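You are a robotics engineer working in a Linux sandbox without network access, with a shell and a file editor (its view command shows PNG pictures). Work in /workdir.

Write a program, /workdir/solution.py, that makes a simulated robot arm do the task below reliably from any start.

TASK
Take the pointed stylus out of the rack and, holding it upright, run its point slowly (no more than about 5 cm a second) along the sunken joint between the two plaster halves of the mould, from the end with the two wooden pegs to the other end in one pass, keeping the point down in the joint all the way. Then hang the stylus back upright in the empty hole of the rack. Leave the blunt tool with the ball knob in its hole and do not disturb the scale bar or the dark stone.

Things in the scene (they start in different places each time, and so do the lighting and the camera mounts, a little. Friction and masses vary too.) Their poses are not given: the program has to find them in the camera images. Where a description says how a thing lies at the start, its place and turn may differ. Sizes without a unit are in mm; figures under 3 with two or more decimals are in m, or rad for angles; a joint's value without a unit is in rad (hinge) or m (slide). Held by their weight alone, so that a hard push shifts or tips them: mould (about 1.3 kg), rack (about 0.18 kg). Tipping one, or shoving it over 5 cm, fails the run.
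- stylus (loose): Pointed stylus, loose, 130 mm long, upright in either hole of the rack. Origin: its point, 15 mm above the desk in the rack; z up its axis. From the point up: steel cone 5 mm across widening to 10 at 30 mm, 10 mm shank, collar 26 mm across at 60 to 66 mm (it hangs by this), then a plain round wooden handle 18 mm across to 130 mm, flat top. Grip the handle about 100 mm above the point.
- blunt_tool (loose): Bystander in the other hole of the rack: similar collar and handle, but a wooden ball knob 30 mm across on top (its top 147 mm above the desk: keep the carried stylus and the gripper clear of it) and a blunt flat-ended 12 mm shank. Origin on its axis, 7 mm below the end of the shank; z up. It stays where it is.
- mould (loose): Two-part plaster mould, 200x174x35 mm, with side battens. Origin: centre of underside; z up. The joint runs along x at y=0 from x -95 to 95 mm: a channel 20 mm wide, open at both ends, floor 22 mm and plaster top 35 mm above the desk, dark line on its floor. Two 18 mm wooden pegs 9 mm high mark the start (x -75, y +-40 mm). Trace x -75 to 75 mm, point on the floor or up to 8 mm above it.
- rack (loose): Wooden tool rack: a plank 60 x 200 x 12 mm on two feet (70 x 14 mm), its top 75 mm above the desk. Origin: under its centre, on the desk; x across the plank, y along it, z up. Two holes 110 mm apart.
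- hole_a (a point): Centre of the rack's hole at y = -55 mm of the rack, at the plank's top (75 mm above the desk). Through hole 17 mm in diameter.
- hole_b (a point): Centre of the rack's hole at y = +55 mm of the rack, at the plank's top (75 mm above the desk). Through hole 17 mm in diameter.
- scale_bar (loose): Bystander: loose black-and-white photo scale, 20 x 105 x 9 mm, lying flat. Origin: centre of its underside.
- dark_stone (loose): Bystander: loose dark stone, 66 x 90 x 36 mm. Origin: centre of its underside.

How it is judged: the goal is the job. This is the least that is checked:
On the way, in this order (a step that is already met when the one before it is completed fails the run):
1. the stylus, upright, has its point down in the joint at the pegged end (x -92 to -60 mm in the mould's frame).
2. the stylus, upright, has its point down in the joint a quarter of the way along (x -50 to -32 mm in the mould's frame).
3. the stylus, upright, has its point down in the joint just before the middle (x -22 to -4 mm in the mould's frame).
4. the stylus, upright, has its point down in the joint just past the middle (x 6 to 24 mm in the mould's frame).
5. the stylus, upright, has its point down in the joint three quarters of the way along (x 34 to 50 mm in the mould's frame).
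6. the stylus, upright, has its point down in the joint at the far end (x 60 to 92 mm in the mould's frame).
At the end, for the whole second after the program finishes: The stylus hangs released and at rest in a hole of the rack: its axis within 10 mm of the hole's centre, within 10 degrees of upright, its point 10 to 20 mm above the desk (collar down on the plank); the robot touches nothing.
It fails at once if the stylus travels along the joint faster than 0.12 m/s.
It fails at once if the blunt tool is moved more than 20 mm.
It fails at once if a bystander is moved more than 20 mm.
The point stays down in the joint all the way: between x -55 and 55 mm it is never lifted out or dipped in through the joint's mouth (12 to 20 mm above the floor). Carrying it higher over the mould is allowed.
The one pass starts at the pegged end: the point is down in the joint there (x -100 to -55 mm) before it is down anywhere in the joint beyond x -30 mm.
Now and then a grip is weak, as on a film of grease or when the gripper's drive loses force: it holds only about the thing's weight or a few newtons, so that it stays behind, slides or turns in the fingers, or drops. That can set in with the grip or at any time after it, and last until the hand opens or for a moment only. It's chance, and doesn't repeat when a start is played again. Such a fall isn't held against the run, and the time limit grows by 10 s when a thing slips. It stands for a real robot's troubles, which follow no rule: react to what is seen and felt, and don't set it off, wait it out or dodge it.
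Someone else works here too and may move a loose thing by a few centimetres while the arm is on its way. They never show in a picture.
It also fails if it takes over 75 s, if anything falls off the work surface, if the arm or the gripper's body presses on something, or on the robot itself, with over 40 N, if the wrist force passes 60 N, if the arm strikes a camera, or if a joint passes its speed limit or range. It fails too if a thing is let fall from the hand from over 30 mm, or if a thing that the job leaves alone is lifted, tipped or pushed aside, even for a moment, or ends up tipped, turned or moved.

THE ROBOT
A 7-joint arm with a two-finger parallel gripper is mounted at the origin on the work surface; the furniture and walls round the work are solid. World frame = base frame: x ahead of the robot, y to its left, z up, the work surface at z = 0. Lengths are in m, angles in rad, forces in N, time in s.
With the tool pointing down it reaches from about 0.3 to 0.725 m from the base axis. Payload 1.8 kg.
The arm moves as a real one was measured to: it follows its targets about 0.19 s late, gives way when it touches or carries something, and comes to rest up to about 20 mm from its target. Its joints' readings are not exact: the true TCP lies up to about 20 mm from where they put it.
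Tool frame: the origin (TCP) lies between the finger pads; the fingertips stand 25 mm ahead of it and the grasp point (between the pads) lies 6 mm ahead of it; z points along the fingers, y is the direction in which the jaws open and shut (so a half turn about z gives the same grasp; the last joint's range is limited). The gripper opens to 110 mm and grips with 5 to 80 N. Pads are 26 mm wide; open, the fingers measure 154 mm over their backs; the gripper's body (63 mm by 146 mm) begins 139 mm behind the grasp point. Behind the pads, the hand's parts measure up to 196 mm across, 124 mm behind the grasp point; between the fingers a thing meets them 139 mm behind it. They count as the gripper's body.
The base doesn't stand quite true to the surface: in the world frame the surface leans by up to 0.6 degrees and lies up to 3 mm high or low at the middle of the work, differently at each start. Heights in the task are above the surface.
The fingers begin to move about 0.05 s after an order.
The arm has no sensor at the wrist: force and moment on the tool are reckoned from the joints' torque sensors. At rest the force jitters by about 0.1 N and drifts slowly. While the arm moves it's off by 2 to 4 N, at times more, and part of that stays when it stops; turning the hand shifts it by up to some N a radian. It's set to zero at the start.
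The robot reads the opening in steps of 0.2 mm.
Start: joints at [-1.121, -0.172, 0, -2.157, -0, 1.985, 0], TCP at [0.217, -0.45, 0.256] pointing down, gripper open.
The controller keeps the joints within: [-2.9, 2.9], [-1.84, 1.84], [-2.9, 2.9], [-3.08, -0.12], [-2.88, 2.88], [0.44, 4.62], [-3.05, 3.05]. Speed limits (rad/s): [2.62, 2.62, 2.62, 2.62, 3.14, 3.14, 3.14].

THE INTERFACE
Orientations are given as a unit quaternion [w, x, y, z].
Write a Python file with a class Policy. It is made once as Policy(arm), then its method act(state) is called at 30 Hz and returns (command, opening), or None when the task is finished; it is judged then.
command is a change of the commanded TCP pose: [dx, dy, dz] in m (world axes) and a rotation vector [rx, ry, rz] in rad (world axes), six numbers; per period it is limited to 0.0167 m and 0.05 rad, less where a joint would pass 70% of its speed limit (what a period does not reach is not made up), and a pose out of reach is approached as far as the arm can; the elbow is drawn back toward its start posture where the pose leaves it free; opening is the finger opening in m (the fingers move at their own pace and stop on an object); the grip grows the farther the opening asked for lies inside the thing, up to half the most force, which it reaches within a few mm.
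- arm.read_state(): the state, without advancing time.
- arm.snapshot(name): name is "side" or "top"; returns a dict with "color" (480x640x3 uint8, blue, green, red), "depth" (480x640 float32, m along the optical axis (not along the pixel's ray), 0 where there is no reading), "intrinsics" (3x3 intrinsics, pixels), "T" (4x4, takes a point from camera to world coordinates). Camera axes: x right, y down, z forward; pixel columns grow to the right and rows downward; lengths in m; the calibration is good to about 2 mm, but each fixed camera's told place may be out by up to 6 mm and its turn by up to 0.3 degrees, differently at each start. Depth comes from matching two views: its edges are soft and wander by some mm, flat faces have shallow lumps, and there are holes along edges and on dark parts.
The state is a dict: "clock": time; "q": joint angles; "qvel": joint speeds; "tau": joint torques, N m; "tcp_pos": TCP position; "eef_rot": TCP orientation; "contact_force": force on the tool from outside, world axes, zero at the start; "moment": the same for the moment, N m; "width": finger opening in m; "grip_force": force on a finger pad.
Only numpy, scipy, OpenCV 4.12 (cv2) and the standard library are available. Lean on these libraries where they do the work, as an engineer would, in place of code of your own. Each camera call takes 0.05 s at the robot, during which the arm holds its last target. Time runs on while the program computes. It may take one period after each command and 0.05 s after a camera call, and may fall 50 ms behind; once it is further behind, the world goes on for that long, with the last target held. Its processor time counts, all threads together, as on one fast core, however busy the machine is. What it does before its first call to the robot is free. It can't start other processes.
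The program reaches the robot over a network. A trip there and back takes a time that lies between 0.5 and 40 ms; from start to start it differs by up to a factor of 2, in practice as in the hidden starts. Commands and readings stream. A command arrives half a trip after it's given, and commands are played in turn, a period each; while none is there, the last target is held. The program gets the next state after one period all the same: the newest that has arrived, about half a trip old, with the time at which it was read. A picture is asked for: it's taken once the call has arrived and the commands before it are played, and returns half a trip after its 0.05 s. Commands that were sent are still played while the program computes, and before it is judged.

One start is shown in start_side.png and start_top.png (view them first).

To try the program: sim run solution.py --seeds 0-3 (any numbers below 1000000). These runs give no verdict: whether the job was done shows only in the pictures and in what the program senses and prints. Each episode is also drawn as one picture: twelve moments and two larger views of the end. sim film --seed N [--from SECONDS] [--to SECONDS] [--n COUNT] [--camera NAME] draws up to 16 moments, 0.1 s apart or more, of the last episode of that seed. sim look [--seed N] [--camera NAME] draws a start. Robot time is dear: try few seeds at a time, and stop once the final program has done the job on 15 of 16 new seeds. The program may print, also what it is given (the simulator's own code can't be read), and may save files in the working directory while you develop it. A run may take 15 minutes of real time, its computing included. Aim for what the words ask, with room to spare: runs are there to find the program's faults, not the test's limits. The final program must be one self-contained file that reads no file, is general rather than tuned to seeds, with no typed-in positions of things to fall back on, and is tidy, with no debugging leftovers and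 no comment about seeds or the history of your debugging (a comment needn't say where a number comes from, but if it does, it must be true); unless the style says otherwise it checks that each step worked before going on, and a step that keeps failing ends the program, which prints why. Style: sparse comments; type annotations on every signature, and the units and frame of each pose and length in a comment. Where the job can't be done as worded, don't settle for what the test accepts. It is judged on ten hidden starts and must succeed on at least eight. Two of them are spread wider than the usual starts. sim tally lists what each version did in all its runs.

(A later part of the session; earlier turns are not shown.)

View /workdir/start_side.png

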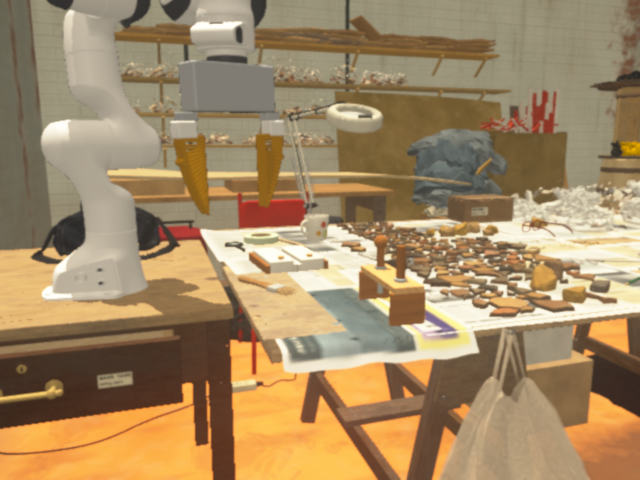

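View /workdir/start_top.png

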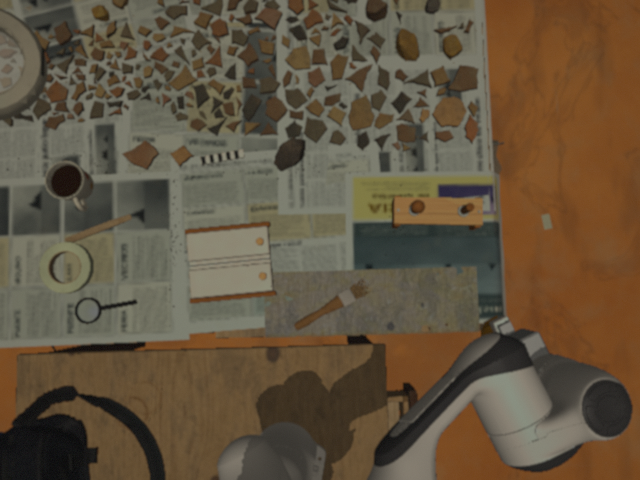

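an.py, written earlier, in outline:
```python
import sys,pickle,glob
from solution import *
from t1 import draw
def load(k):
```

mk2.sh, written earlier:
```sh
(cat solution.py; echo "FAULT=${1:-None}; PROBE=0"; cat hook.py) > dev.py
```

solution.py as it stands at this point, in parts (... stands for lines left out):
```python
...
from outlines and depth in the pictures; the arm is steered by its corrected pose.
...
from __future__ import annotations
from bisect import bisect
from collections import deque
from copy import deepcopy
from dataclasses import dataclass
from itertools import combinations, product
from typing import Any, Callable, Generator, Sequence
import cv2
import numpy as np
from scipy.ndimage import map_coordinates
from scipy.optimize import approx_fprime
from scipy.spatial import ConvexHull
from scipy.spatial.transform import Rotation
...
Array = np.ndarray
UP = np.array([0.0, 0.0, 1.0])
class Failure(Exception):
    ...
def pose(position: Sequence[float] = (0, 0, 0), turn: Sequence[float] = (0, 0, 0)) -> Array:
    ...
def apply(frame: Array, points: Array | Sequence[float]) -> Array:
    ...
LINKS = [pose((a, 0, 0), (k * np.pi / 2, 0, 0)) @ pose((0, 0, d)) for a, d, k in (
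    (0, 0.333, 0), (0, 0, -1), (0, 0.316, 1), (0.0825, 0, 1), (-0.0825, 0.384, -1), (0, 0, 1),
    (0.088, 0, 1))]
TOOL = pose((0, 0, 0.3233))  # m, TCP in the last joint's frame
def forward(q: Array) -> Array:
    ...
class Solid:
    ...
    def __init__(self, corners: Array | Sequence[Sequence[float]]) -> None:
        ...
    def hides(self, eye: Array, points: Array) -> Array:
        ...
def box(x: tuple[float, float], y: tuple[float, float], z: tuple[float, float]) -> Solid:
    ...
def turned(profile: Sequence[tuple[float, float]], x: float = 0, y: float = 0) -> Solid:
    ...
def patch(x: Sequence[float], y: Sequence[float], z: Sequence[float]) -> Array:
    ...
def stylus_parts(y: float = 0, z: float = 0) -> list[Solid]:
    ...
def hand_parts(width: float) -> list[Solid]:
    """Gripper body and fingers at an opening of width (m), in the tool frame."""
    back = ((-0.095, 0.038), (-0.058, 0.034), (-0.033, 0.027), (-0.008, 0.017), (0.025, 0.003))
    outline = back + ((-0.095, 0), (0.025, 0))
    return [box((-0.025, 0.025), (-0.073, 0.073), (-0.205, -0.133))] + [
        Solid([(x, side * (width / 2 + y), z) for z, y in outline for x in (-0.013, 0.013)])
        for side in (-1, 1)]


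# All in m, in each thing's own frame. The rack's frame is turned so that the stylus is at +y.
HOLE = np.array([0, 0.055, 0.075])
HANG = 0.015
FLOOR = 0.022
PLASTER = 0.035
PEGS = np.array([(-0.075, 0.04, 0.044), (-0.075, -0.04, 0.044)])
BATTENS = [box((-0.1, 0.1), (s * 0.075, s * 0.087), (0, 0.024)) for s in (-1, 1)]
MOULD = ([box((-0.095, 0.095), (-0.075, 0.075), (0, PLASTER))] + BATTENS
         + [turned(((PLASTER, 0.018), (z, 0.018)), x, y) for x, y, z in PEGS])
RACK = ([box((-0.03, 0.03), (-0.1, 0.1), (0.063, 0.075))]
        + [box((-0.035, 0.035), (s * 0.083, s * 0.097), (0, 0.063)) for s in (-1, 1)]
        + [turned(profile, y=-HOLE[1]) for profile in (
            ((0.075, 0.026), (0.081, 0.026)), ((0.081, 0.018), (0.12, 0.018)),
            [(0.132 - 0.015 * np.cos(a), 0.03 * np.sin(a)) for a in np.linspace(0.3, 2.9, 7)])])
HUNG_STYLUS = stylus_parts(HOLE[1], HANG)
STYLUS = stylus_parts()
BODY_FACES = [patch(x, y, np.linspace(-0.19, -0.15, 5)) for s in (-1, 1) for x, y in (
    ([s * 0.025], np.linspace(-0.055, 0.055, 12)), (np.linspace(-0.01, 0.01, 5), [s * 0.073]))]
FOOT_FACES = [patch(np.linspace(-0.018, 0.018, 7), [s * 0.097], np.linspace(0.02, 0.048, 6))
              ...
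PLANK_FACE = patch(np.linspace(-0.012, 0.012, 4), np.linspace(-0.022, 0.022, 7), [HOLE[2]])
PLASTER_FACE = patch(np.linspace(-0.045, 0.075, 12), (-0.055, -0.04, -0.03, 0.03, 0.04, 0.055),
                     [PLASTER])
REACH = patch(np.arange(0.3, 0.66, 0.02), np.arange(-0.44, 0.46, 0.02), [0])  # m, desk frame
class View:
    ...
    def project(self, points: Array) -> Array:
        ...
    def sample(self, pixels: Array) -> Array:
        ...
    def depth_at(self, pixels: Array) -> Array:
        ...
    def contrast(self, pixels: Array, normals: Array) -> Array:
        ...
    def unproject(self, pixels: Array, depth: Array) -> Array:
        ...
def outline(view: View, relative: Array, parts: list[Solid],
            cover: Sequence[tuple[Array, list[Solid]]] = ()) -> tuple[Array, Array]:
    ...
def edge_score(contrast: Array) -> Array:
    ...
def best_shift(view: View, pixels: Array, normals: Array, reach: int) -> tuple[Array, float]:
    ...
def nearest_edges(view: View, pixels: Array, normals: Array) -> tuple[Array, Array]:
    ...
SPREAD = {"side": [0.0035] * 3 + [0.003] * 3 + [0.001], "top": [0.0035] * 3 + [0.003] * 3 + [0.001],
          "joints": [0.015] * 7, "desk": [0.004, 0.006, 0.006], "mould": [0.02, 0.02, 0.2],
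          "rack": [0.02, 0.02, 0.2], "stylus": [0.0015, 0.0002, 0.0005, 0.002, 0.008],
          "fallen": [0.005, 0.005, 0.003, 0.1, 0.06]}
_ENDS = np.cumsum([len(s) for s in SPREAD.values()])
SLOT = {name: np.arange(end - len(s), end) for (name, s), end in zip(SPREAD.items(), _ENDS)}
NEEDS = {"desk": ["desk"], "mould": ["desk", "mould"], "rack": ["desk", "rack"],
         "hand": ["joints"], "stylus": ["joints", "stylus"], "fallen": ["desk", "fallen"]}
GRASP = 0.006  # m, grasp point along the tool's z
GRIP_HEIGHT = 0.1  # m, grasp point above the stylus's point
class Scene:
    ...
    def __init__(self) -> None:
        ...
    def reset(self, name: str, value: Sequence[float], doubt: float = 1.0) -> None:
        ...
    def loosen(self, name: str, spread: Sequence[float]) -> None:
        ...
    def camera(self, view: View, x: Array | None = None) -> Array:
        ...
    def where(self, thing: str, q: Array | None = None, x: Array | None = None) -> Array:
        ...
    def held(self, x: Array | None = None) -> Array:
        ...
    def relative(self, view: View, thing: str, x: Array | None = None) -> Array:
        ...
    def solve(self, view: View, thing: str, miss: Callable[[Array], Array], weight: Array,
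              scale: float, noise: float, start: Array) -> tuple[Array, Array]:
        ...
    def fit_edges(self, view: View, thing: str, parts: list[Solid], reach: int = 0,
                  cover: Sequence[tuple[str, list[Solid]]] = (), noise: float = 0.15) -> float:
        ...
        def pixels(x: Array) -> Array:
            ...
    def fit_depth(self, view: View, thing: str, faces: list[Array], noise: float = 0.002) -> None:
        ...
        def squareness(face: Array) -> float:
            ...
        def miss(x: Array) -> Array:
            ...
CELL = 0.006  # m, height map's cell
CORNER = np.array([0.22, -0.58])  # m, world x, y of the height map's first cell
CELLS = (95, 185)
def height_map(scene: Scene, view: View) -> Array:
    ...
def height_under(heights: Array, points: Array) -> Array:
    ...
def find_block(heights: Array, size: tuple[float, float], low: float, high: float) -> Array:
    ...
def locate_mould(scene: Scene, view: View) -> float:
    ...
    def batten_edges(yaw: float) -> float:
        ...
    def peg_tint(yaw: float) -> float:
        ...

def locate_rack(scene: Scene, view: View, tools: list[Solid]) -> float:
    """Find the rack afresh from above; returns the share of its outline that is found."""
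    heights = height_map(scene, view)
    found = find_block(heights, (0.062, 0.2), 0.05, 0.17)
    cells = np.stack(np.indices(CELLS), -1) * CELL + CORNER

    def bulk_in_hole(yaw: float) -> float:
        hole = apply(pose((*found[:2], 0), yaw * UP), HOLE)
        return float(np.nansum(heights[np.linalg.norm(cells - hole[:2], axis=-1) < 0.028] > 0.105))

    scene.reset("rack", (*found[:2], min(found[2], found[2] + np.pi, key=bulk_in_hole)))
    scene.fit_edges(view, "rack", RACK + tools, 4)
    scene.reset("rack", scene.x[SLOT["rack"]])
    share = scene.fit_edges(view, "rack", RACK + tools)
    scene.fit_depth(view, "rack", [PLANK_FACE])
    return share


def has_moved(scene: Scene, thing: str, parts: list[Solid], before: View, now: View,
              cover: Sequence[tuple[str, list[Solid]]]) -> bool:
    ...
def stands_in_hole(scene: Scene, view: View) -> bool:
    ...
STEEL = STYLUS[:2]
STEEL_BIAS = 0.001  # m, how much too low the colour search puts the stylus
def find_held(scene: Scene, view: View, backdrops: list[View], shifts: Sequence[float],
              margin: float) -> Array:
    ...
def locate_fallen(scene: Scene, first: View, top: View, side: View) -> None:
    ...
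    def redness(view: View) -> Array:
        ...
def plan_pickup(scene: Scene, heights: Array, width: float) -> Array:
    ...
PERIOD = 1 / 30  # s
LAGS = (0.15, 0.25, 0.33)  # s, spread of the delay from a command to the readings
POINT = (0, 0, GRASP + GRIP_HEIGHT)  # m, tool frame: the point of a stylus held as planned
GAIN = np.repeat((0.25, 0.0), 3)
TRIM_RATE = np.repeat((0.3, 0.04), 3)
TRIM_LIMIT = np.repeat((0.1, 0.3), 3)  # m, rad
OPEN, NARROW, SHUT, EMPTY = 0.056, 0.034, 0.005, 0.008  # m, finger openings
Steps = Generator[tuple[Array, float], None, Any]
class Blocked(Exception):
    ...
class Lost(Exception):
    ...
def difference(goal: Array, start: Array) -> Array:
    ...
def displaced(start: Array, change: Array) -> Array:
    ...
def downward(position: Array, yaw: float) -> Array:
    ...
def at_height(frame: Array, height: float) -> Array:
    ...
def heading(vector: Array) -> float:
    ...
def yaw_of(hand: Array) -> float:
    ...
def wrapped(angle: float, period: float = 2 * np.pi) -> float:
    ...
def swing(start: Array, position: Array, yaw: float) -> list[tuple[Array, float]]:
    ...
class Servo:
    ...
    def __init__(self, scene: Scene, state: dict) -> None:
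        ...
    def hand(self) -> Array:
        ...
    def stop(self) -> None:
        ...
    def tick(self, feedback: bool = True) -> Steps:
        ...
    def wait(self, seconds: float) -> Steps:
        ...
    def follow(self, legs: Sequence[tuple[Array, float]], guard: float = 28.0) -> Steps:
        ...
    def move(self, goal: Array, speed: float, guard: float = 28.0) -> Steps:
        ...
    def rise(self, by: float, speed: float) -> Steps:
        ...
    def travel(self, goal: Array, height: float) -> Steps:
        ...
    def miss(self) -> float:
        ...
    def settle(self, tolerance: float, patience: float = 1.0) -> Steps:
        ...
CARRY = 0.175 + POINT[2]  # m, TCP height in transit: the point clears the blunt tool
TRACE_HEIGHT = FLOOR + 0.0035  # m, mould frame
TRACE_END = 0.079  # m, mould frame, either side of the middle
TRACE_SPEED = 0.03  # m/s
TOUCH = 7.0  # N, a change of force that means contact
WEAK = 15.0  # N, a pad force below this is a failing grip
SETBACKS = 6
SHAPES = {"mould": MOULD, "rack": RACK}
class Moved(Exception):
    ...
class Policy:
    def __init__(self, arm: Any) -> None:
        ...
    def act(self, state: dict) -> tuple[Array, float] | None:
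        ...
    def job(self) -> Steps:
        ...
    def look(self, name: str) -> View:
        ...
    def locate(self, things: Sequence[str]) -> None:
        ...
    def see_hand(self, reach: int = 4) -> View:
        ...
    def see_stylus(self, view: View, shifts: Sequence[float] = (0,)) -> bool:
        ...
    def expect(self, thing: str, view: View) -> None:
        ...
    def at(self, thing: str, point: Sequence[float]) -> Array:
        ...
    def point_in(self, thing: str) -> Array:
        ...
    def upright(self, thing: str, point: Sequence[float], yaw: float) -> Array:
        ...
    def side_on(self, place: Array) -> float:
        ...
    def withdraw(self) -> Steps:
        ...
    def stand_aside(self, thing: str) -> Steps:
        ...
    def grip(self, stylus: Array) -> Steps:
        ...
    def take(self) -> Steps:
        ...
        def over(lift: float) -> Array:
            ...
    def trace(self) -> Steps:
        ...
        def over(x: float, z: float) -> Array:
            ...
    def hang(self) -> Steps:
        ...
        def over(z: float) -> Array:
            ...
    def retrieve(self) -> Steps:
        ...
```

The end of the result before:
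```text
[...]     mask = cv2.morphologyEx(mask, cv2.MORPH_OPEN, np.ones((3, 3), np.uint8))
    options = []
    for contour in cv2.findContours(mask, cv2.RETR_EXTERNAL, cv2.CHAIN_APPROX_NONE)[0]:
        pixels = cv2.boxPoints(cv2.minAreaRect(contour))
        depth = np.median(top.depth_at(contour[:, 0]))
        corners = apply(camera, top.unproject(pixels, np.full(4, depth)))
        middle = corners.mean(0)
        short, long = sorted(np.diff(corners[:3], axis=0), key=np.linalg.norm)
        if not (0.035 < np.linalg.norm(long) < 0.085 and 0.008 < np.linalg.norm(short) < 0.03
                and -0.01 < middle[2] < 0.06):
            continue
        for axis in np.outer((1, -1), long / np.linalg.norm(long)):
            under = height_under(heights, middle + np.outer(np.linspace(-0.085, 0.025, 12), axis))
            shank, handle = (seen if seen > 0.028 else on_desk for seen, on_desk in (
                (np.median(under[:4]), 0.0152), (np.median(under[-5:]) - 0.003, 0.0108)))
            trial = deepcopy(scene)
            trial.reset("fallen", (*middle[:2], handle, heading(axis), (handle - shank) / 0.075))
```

```bash
cd /workdir; python3 - <<'E'
from an import *
import os
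for k in('0.41645','0.62258'):
    log,V=load(k);st,g,_,x,o=log[-1];sc=Scene();sc.x=x;p=sc.where('stylus',st['q'])[:3,3]
    print(k,st['clock'],st['width'],'mould',apply(np.linalg.inv(sc.where('mould')),p)*1e3,'rack',apply(np.linalg.inv(sc.where('rack')),p)*1e3)
o=[]
for k in sorted(os.listdir('runs')):
    t,a,x=pickle.load(open(f'runs/{k}/v000.pkl','rb'));a=list(a);a[1]=a[1].astype('f4');v=View(*a);sc=Scene();sc.fit_depth(v,'desk',[REACH],.0005)
    h=height_map(sc,v);f=find_block(h,(.062,.2),.05,.17);cells=np.stack(np.indices(CELLS),-1)*CELL+CORNER
    o.append(sorted(int(np.nansum(h[np.linalg.norm(cells-apply(pose((*f[:2],0),y*UP),HOLE)[:2],axis=-1)<.028]>.105)) for y in(f[2],f[2]+np.pi)))
print(o)
E
sim run solution.py --seeds 100-115 > final.txt; grep -v drawn final.txt; sim tally solution.py | tail -2
```

```text
0.41645 74.3167 0.0152 mould [-293.1   45.1  126.5] rack [ -3.1  54.6 126.5]
0.62258 74.3167 0.014 mould [-11.5  -0.2  25.7] rack [ -78.1 -459.2   25.7]
[[14, 20], [13, 25], [12, 28], [15, 28], [13, 15], [13, 27], [17, 26], [14, 27], [10, 24], [15, 23], [17, 26], [8, 20], [12, 26], [10, 25], [10, 19], [17, 29], [16, 22], [12, 25], [9, 22], [14, 33], [11, 21], [13, 23], [14, 21], [9, 27], [13, 25], [16, 24], [14, 30], [13, 26], [15, 29], [17, 17], [13, 21], [12, 23], [12, 25], [14, 31], [7, 27], [13, 27]]
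seed 100: ran (34.61 s, 0.79 s of it while the program computed)
  peaks (forces smoothed over 0.04 s; joint_speed as a share of its limit): {'wrist_N': 2.9, 'joint_speed': 0.27}
  printed:
    Done: the joint is traced and the stylus hangs in the rack.
seed 101: ran (47.88 s, 1.02 s of it while the program computed)
  peaks (forces smoothed over 0.04 s; joint_speed as a share of its limit): {'wrist_N': 2.92, 'joint_speed': 0.37}
  printed:
    10.7 s, take: the stylus is held badly.
    Done: the joint is traced and the stylus hangs in the rack.
seed 102: ran (40.82 s, 0.78 s of it while the program computed)
  peaks (forces smoothed over 0.04 s; joint_speed as a share of its limit): {'wrist_N': 2.81, 'joint_speed': 0.33}; upsets: ['mould was moved 26 mm at 13.1 s']
  printed:
    13.8 s, trace: the mould has moved.
    Done: the joint is traced and the stylus hangs in the rack.
seed 103: ran (42.28 s, 0.87 s of it while the program computed)
  peaks (forces smoothed over 0.04 s; joint_speed as a share of its limit): {'wrist_N': 2.81, 'joint_speed': 0.28}; upsets: ['mould was moved 18 mm at 13.1 s']
  printed:
    14.0 s, trace: the mould has moved.
    Done: the joint is traced and the stylus hangs in the rack.
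seed 104: ran (35.72 s, 0.56 s of it while the program computed)
  peaks (forces smoothed over 0.04 s; joint_speed as a share of its limit): {'wrist_N': 2.75, 'joint_speed': 0.28}
  printed:
    Done: the joint is traced and the stylus hangs in the rack.
seed 105: ran (52.86 s, 0.99 s of it while the program computed)
  peaks (forces smoothed over 0.04 s; joint_speed as a share of its limit): {'wrist_N': 2.81, 'joint_speed': 0.35}; upsets: ['mould was moved 29 mm at 24.7 s']
  printed:
    9.5 s, take: the stylus is held badly.
    25.1 s, trace: the mould has moved.
    Done: the joint is traced and the stylus hangs in the rack.
seed 106: ran (35.38 s, 0.62 s of it while the program computed)
  peaks (forces smoothed over 0.04 s; joint_speed as a share of its limit): {'wrist_N': 3.07, 'joint_speed': 0.3}
  printed:
    Done: the joint is traced and the stylus hangs in the rack.
seed 107: ran (35.64 s, 1.28 s of it while the program computed)
  peaks (forces smoothed over 0.04 s; joint_speed as a share of its limit): {'wrist_N': 3.16, 'joint_speed': 0.29}
  printed:
    Done: the joint is traced and the stylus hangs in the rack.
seed 108: ran (52.11 s, 0.88 s of it while the program computed)
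  peaks (forces smoothed over 0.04 s; joint_speed as a share of its limit): {'wrist_N': 2.79, 'joint_speed': 0.35}; upsets: ['mould was moved 27 mm at 23.8 s']
  printed:
    9.7 s, take: the stylus is held badly.
    24.7 s, trace: the mould has moved.
    Done: the joint is traced and the stylus hangs in the rack.
seed 109: ran (37.06 s, 0.89 s of it while the program computed)
  peaks (forces smoothed over 0.04 s; joint_speed as a share of its limit): {'wrist_N': 2.57, 'joint_speed': 0.33}
  printed:
    Done: the joint is traced and the stylus hangs in the rack.
seed 110: ran (35.07 s, 0.45 s of it while the program computed)
  peaks (forces smoothed over 0.04 s; joint_speed as a share of its limit): {'wrist_N': 2.89, 'joint_speed': 0.28}
  printed:
    Done: the joint is traced and the stylus hangs in the rack.
seed 111: ran (33.95 s, 0.68 s of it while the program computed)
  peaks (forces smoothed over 0.04 s; joint_speed as a share of its limit): {'wrist_N': 2.94, 'joint_speed': 0.29}
  printed:
    Done: the joint is traced and the stylus hangs in the rack.
seed 112: ran (48.6 s, 0.76 s of it while the program computed)
  peaks (forces smoothed over 0.04 s; joint_speed as a share of its limit): {'wrist_N': 3.41, 'joint_speed': 0.37}
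  printed:
    10.9 s, take: the stylus is held badly.
    Done: the joint is traced and the stylus hangs in the rack.
seed 113: ran (35.24 s, 0.55 s of it while the program computed)
  peaks (forces smoothed over 0.04 s; joint_speed as a share of its limit): {'wrist_N': 2.61, 'joint_speed': 0.29}
  printed:
    Done: the joint is traced and the stylus hangs in the rack.
seed 114: ran (34.78 s, 0.8 s of it while the program computed)
  peaks (forces smoothed over 0.04 s; joint_speed as a share of its limit): {'wrist_N': 2.45, 'joint_speed': 0.33}
  printed:
    Done: the joint is traced and the stylus hangs in the rack.
seed 115: ran (35.3 s, 0.46 s of it while the program computed)
  peaks (forces smoothed over 0.04 s; joint_speed as a share of its limit): {'wrist_N': 2.93, 'joint_speed': 0.3}
  printed:
    Done: the joint is traced and the stylus hangs in the rack.
16 run
version 17, dev.py: 2 runs, on seeds 46-47; peak wrist force 8 N, highest fall 276 mm, largest shift of a thing to be left alone 3 mm
version 18, solution.py as it stands: 16 runs, on seeds 100-115; peak wrist force 3 N, highest fall 0 mm, largest shift of a thing to be left alone 1 mm
```

```bash
cd /workdir; sh mk2.sh; sim run dev.py --seeds 101,105,108,112 | grep -v -e drawn -e joints -e printed -e peaks
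cat > t11.py <<'E'
from an import *
import os
o=[]
for k in sorted(os.listdir('runs')):
  log,V=load(k);seen=0
  for i,(t,v,x) in enumerate(V):
    if v.name!='top' or (i and V[i-1][1].name=='top'): continue
    sc=Scene();x=log[-1][3];true=x[SLOT['rack']][2] if len(x) else 0;sc.fit_depth(v,'desk',[REACH],.0005)
    h=height_map(sc,v)
    try: f=find_block(h,(.062,.2),.05,.17)
    except Failure: continue
    sc.reset('rack',f);sc.fit_edges(v,'rack',RACK[:3],4);p=sc.x[SLOT['rack']].copy();r=[]
    y0=p[2] if abs(wrapped(p[2]-true))<1 else p[2]+np.pi
    for y in(y0,y0+np.pi):
        sc.reset('rack',(*p[:2],y));rel=sc.relative(v,'rack');pts,n=outline(v,rel,RACK[-1:]);px=v.project(apply(rel,pts))
        step=v.sample(px+1.5*n).sum(-1)-v.sample(px-1.5*n).sum(-1)
        c=px.mean(0);inner=v.sample(np.stack([c+(px-c)*a for a in(.6,.8)],1)).sum(-1).mean()/np.median(v.sample(v.project(apply(rel,PLANK_FACE))).sum(-1))
        r.append((best_shift(v,px,n,1)[1],inner))
    o.append(np.r_[r[0][0],r[1][0],r[0][1],r[1][1]])
o=np.array(o);np.set_printoptions(precision=2);print(len(o),o.mean(0),np.sort(o[:,0]-o[:,1])[:8],np.sort(o[:,3]-o[:,2])[:8])
E
python3 t11.py
```

View /workdir/start_top.png

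```text
seed 101: ran (36.25 s, 0.59 s of it while the program computed)
    34.2 s, hang: the stylus is out of sight.
    Done: the joint is traced and the stylus hangs in the rack.
    key 0.41164
seed 105: ran (40.88 s, 1.07 s of it while the program computed)
    13.0 s, trace: the mould has moved.
    Done: the joint is traced and the stylus hangs in the rack.
    key 0.67536
seed 108: ran (41.3 s, 1.79 s of it while the program computed)
    13.4 s, trace: the mould has moved.
    Done: the joint is traced and the stylus hangs in the rack.
    key 0.41027
seed 112: ran (36.67 s, 0.71 s of it while the program computed)
    Done: the joint is traced and the stylus hangs in the rack.
    key 0.44975
4 run
88 [0.57 0.3  0.61 0.85] [0.04 0.05 0.09 0.11 0.11 0.12 0.12 0.13] [0.05 0.06 0.06 0.08 0.09 0.1  0.11 0.12]
```

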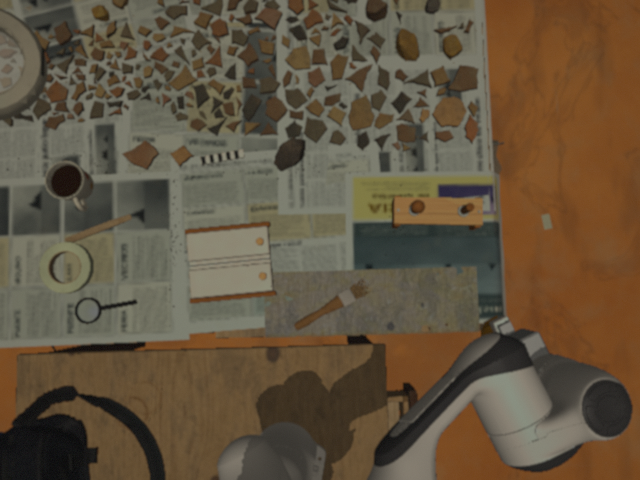

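```bash
cd /workdir; python3 - <<'E'
s=open('solution.py').read()
a=s.index('    def bulk_in_hole');b=s.index('    scene.reset("rack", scene.x[SLOT["rack"]])')
s=s[:a]+'''    scene.reset("rack", found)
    scene.fit_edges(view, "rack", RACK[:3], 4)
    *place, yaw = scene.x[SLOT["rack"]]

    def knob_match(yaw: float) -> float:
        """How well the ball knob's outline, darkness and bulk show where this yaw puts it."""
        scene.reset("rack", (*place, yaw))
        relative = scene.relative(view, "rack")
        points, normals = outline(view, relative, RACK[-1:])
        rim = view.project(apply(relative, points))
        plank = np.median(view.sample(view.project(apply(relative, PLANK_FACE))).mean(-1))
        darkness = 1 - view.sample(0.7 * rim + 0.3 * rim.mean(0)).mean() / plank
        hole = apply(scene.where("rack"), HOLE * (1, -1, 1))
        bulk = np.sum(heights[np.linalg.norm(cells - hole[:2], axis=-1) < 0.028] > 0.105)
        return float(best_shift(view, rim, normals, 1)[1] + darkness + 0.015 * bulk)

    scene.reset("rack", (*place, max(yaw, yaw + np.pi, key=knob_match)))
    scene.fit_edges(view, "rack", RACK + tools, 1)
'''+s[b:]
s=s.replace("* CELL + CORNER\n\n    scene.reset","* CELL + CORNER\n    scene.reset")
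s=s.replace('''RACK = ([box(''','''# Plank, two feet, then the blunt tool's collar, handle and knob.
RACK = ([box(''')
open('solution.py','w').write(s)
open('sol_t.py','w').write(s.replace("    scene.reset(\"rack\", (*place, max(yaw","    M.append(abs(knob_match(yaw)-knob_match(yaw+np.pi)))\n    scene.reset(\"rack\", (*place, max(yaw")+"\nM=[]\n")
E
python3 - <<'E'
from an import *
import os,sol_t
bad=0;sh=[]
for k in sorted(os.listdir('runs')):
  log,V=load(k)
  for i,(t,v,x) in enumerate(V):
    if v.name!='top' or (i and V[i-1][1].name=='top'): continue
    sc=Scene();sc.fit_depth(v,'desk',[REACH],.0005);sh.append(sol_t.locate_rack(sc,v,HUNG_STYLUS if i==0 else []))
    bad+=abs(wrapped(sc.x[SLOT['rack']][2]-log[-1][3][SLOT['rack']][2]))>.1
print(len(sh),'wrong',bad,'least margins',np.sort(sol_t.M)[:6]*100,'least share',min(sh))
E
awk 'length>100' solution.py; sim run solution.py --seeds 200-215 > final.txt; grep -v -e drawn -e printed final.txt; sim tally solution.py | tail -1
```

```text
88 wrong 0 least margins [31.1 34.6 34.9 37.  40.5 40.6] least share 0.44787644787644787
seed 200: ran (46.98 s, 1.29 s of it while the program computed)
  peaks (forces smoothed over 0.04 s; joint_speed as a share of its limit): {'wrist_N': 2.7, 'joint_speed': 0.36}
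    11.1 s, take: the stylus is held badly.
    Done: the joint is traced and the stylus hangs in the rack.
seed 201: ran (36.53 s, 1.02 s of it while the program computed)
  peaks (forces smoothed over 0.04 s; joint_speed as a share of its limit): {'wrist_N': 2.75, 'joint_speed': 0.4}
    Done: the joint is traced and the stylus hangs in the rack.
seed 202: ran (33.97 s, 0.92 s of it while the program computed)
  peaks (forces smoothed over 0.04 s; joint_speed as a share of its limit): {'wrist_N': 3.06, 'joint_speed': 0.3}
    Done: the joint is traced and the stylus hangs in the rack.
seed 203: ran (42.29 s, 1.19 s of it while the program computed)
  peaks (forces smoothed over 0.04 s; joint_speed as a share of its limit): {'wrist_N': 2.7, 'joint_speed': 0.29}; upsets: ['mould was moved 23 mm at 14.3 s']
    14.7 s, trace: the mould has moved.
    Done: the joint is traced and the stylus hangs in the rack.
seed 204: ran (35.15 s, 1.54 s of it while the program computed)
  peaks (forces smoothed over 0.04 s; joint_speed as a share of its limit): {'wrist_N': 3.2, 'joint_speed': 0.29}
    Done: the joint is traced and the stylus hangs in the rack.
seed 205: ran (42.4 s, 1.32 s of it while the program computed)
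  peaks (forces smoothed over 0.04 s; joint_speed as a share of its limit): {'wrist_N': 3.53, 'joint_speed': 0.34}; upsets: ['mould was moved 21 mm at 13.9 s']
    14.5 s, trace: the mould has moved.
    Done: the joint is traced and the stylus hangs in the rack.
seed 206: ran (39.53 s, 0.82 s of it while the program computed)
  peaks (forces smoothed over 0.04 s; joint_speed as a share of its limit): {'wrist_N': 3.49, 'joint_speed': 0.32}; upsets: ['mould was moved 22 mm at 13.1 s']
    13.5 s, trace: the mould has moved.
    Done: the joint is traced and the stylus hangs in the rack.
seed 207: ran (44.03 s, 1.22 s of it while the program computed)
  peaks (forces smoothed over 0.04 s; joint_speed as a share of its limit): {'wrist_N': 2.95, 'joint_speed': 0.29}; upsets: ['mould was moved 16 mm at 13.3 s']
    15.1 s, trace: the mould has moved.
    Done: the joint is traced and the stylus hangs in the rack.
seed 208: ran (36.0 s, 0.54 s of it while the program computed)
  peaks (forces smoothed over 0.04 s; joint_speed as a share of its limit): {'wrist_N': 3.28, 'joint_speed': 0.28}
    Done: the joint is traced and the stylus hangs in the rack.
seed 209: ran (34.48 s, 0.64 s of it while the program computed)
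  peaks (forces smoothed over 0.04 s; joint_speed as a share of its limit): {'wrist_N': 2.9, 'joint_speed': 0.27}
    Done: the joint is traced and the stylus hangs in the rack.
seed 210: ran (53.64 s, 0.87 s of it while the program computed)
  peaks (forces smoothed over 0.04 s; joint_speed as a share of its limit): {'wrist_N': 3.02, 'joint_speed': 0.35}; upsets: ['mould was moved 23 mm at 25.4 s']
    10.9 s, take: the stylus is held badly.
    26.0 s, trace: the mould has moved.
    Done: the joint is traced and the stylus hangs in the rack.
seed 211: ran (41.32 s, 1.19 s of it while the program computed)
  peaks (forces smoothed over 0.04 s; joint_speed as a share of its limit): {'wrist_N': 2.72, 'joint_speed': 0.3}; upsets: ['mould was moved 22 mm at 13.6 s']
    14.1 s, trace: the mould has moved.
    Done: the joint is traced and the stylus hangs in the rack.
seed 212: ran (33.72 s, 0.61 s of it while the program computed)
  peaks (forces smoothed over 0.04 s; joint_speed as a share of its limit): {'wrist_N': 2.71, 'joint_speed': 0.31}
    Done: the joint is traced and the stylus hangs in the rack.
seed 213: ran (37.12 s, 0.72 s of it while the program computed)
  peaks (forces smoothed over 0.04 s; joint_speed as a share of its limit): {'wrist_N': 2.96, 'joint_speed': 0.3}
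    Done: the joint is traced and the stylus hangs in the rack.
seed 214: ran (43.18 s, 0.87 s of it while the program computed)
  peaks (forces smoothed over 0.04 s; joint_speed as a share of its limit): {'wrist_N': 3.09, 'joint_speed': 0.31}; upsets: ['mould was moved 24 mm at 13.8 s']
    15.0 s, trace: the mould has moved.
    Done: the joint is traced and the stylus hangs in the rack.
seed 215: ran (43.13 s, 0.68 s of it while the program computed)
  peaks (forces smoothed over 0.04 s; joint_speed as a share of its limit): {'wrist_N': 2.7, 'joint_speed': 0.31}; upsets: ['mould was moved 25 mm at 13.6 s']
    15.1 s, trace: the mould has moved.
    Done: the joint is traced and the stylus hangs in the rack.
16 run
version 20, solution.py as it stands: 16 runs, on seeds 200-215; peak wrist force 4 N, highest fall 0 mm, largest shift of a thing to be left alone 1 mm
```

```bash
cd /workdir; python3 - <<'E'
from an import *
import re,os
F=re.findall(r'picture: (\S+)',open('final.txt').read())
I=[cv2.resize(cv2.imread(f)[830:1000,790:1060],None,fx=1.75,fy=1.75,interpolation=cv2.INTER_CUBIC) for f in F]
cv2.imwrite('a.png',np.vstack([np.hstack(I[i:i+4]) for i in range(0,16,4)]))
for k in sorted(os.listdir('runs')):
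  log,V=load(k)
  for i,(t,v,x) in enumerate(V):
    if v.name!='top' or (i and V[i-1][1].name=='top'): continue
    sc=Scene();sc.fit_depth(v,'desk',[REACH],.0005);s=locate_rack(sc,v,HUNG_STYLUS if i==0 else [])
    if s<.72: print(k,t,round(s,2),'tcp',forward(v.q)[:3,3]*1e3,'rack',sc.x[SLOT['rack']]*1e3)
E
p=$(sim film --seed 207 --from 23 --to 34 --n 12 | cut -d' ' -f2); python3 - <<E
import cv2,numpy as np
m=cv2.imread('$p');H,W=m.shape[0]//3,m.shape[1]//4;print(m.shape)
I=[cv2.resize(m[r*H:(r+1)*H,c*W:(c+1)*W][int(H*.4):int(H*.65),int(W*.36):int(W*.62)],(470,340),interpolation=cv2.INTER_CUBIC) for r in range(3) for c in range(4)]
cv2.imwrite('b.png',np.vstack([np.hstack(I[i:i+4]) for i in range(0,12,4)]))
E
grep -n -i -e seed -e dbg -e 'open(' solution.py
```

View /workdir/a.png

View /workdir/b.png

```text
0.50927 16.5583 0.45 tcp [269.7 363.7 284. ] rack [ 502.9 -325.6 3117.8]
0.54363 20.3917 0.71 tcp [288.4 351.  286.8] rack [ 596.3 -259.4 6199.3]
(675, 1200, 3)
```

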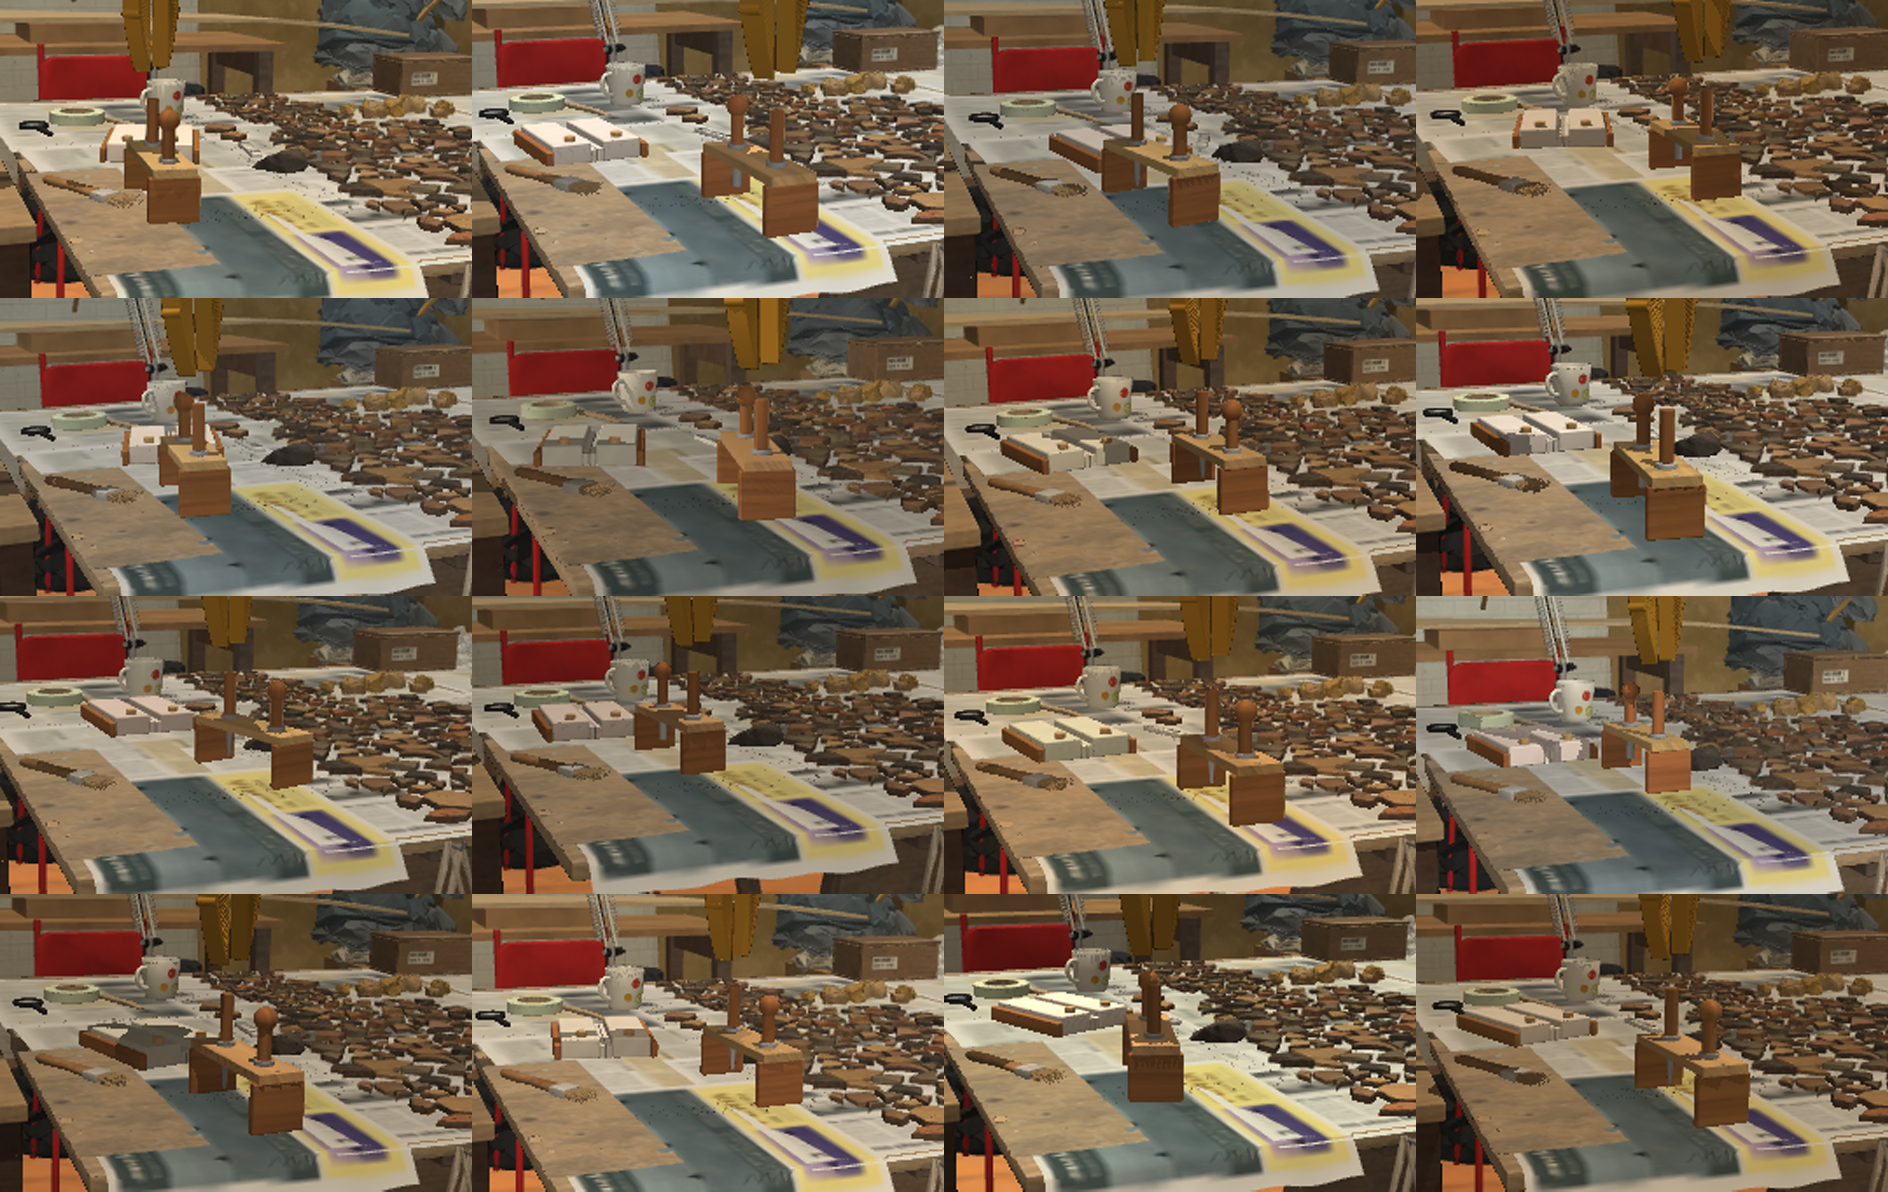

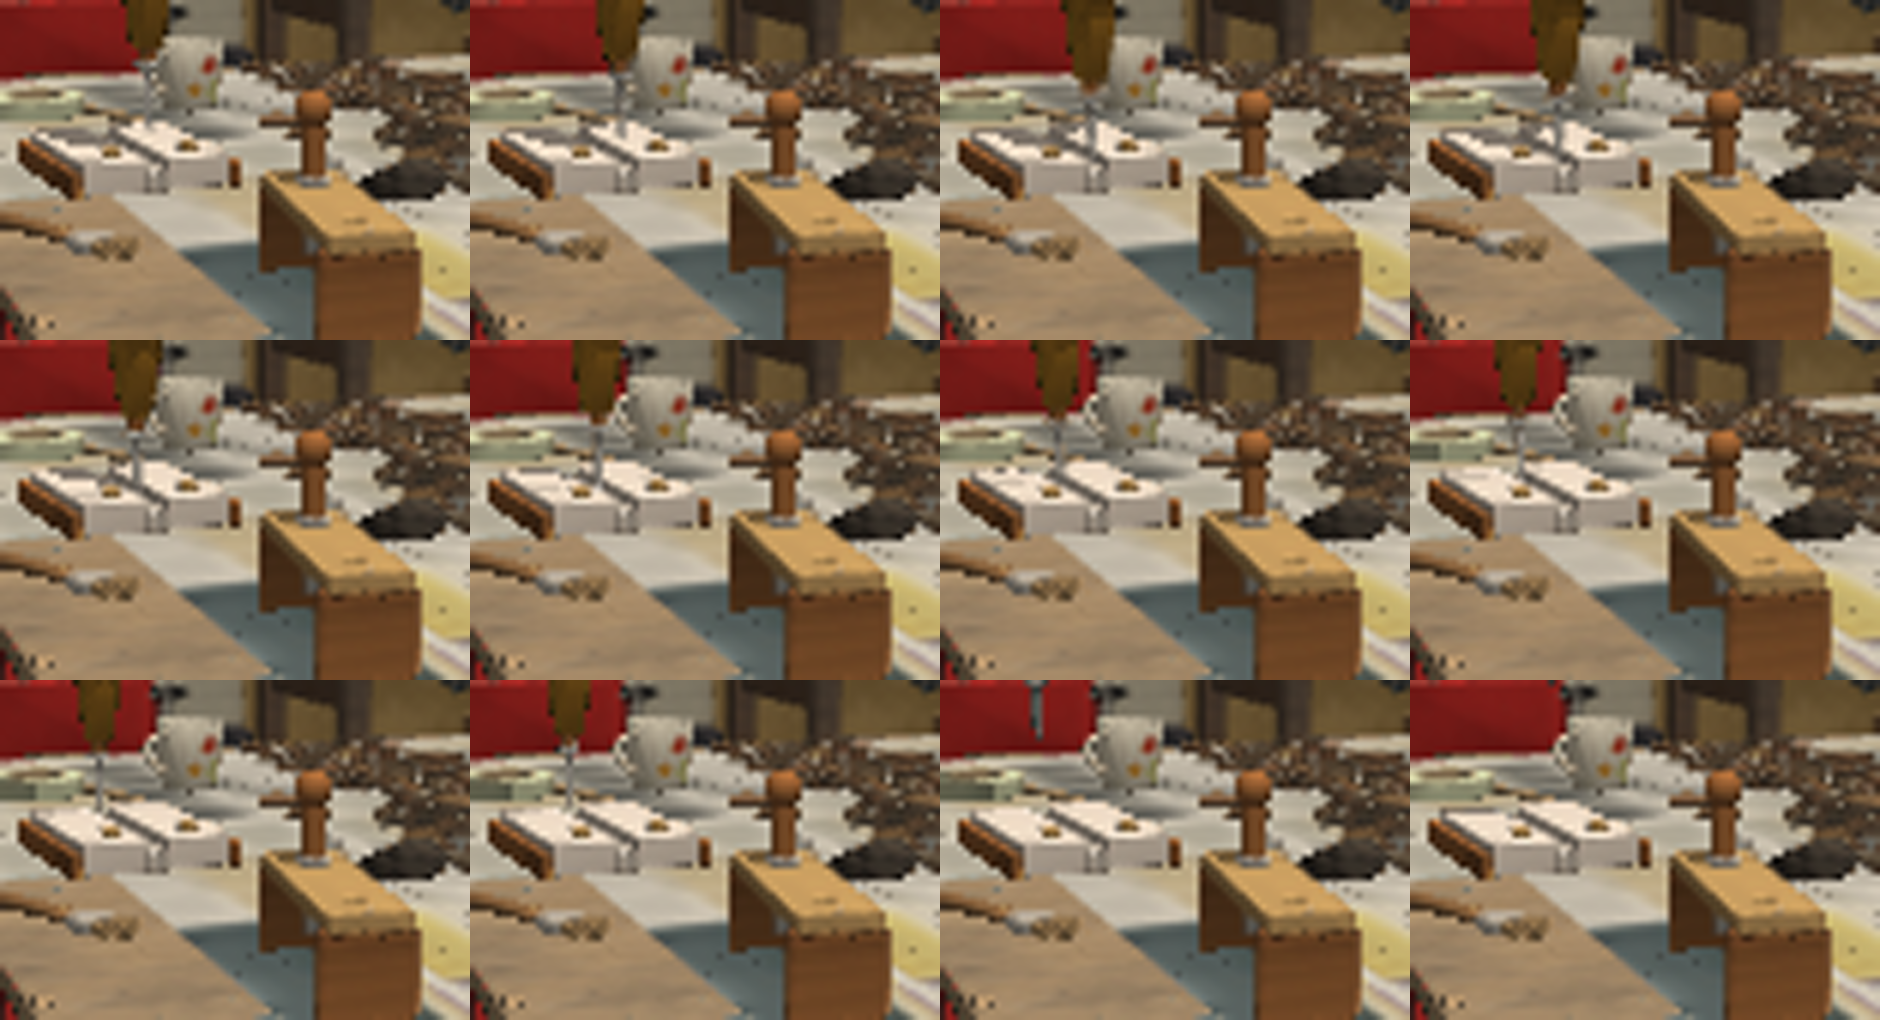

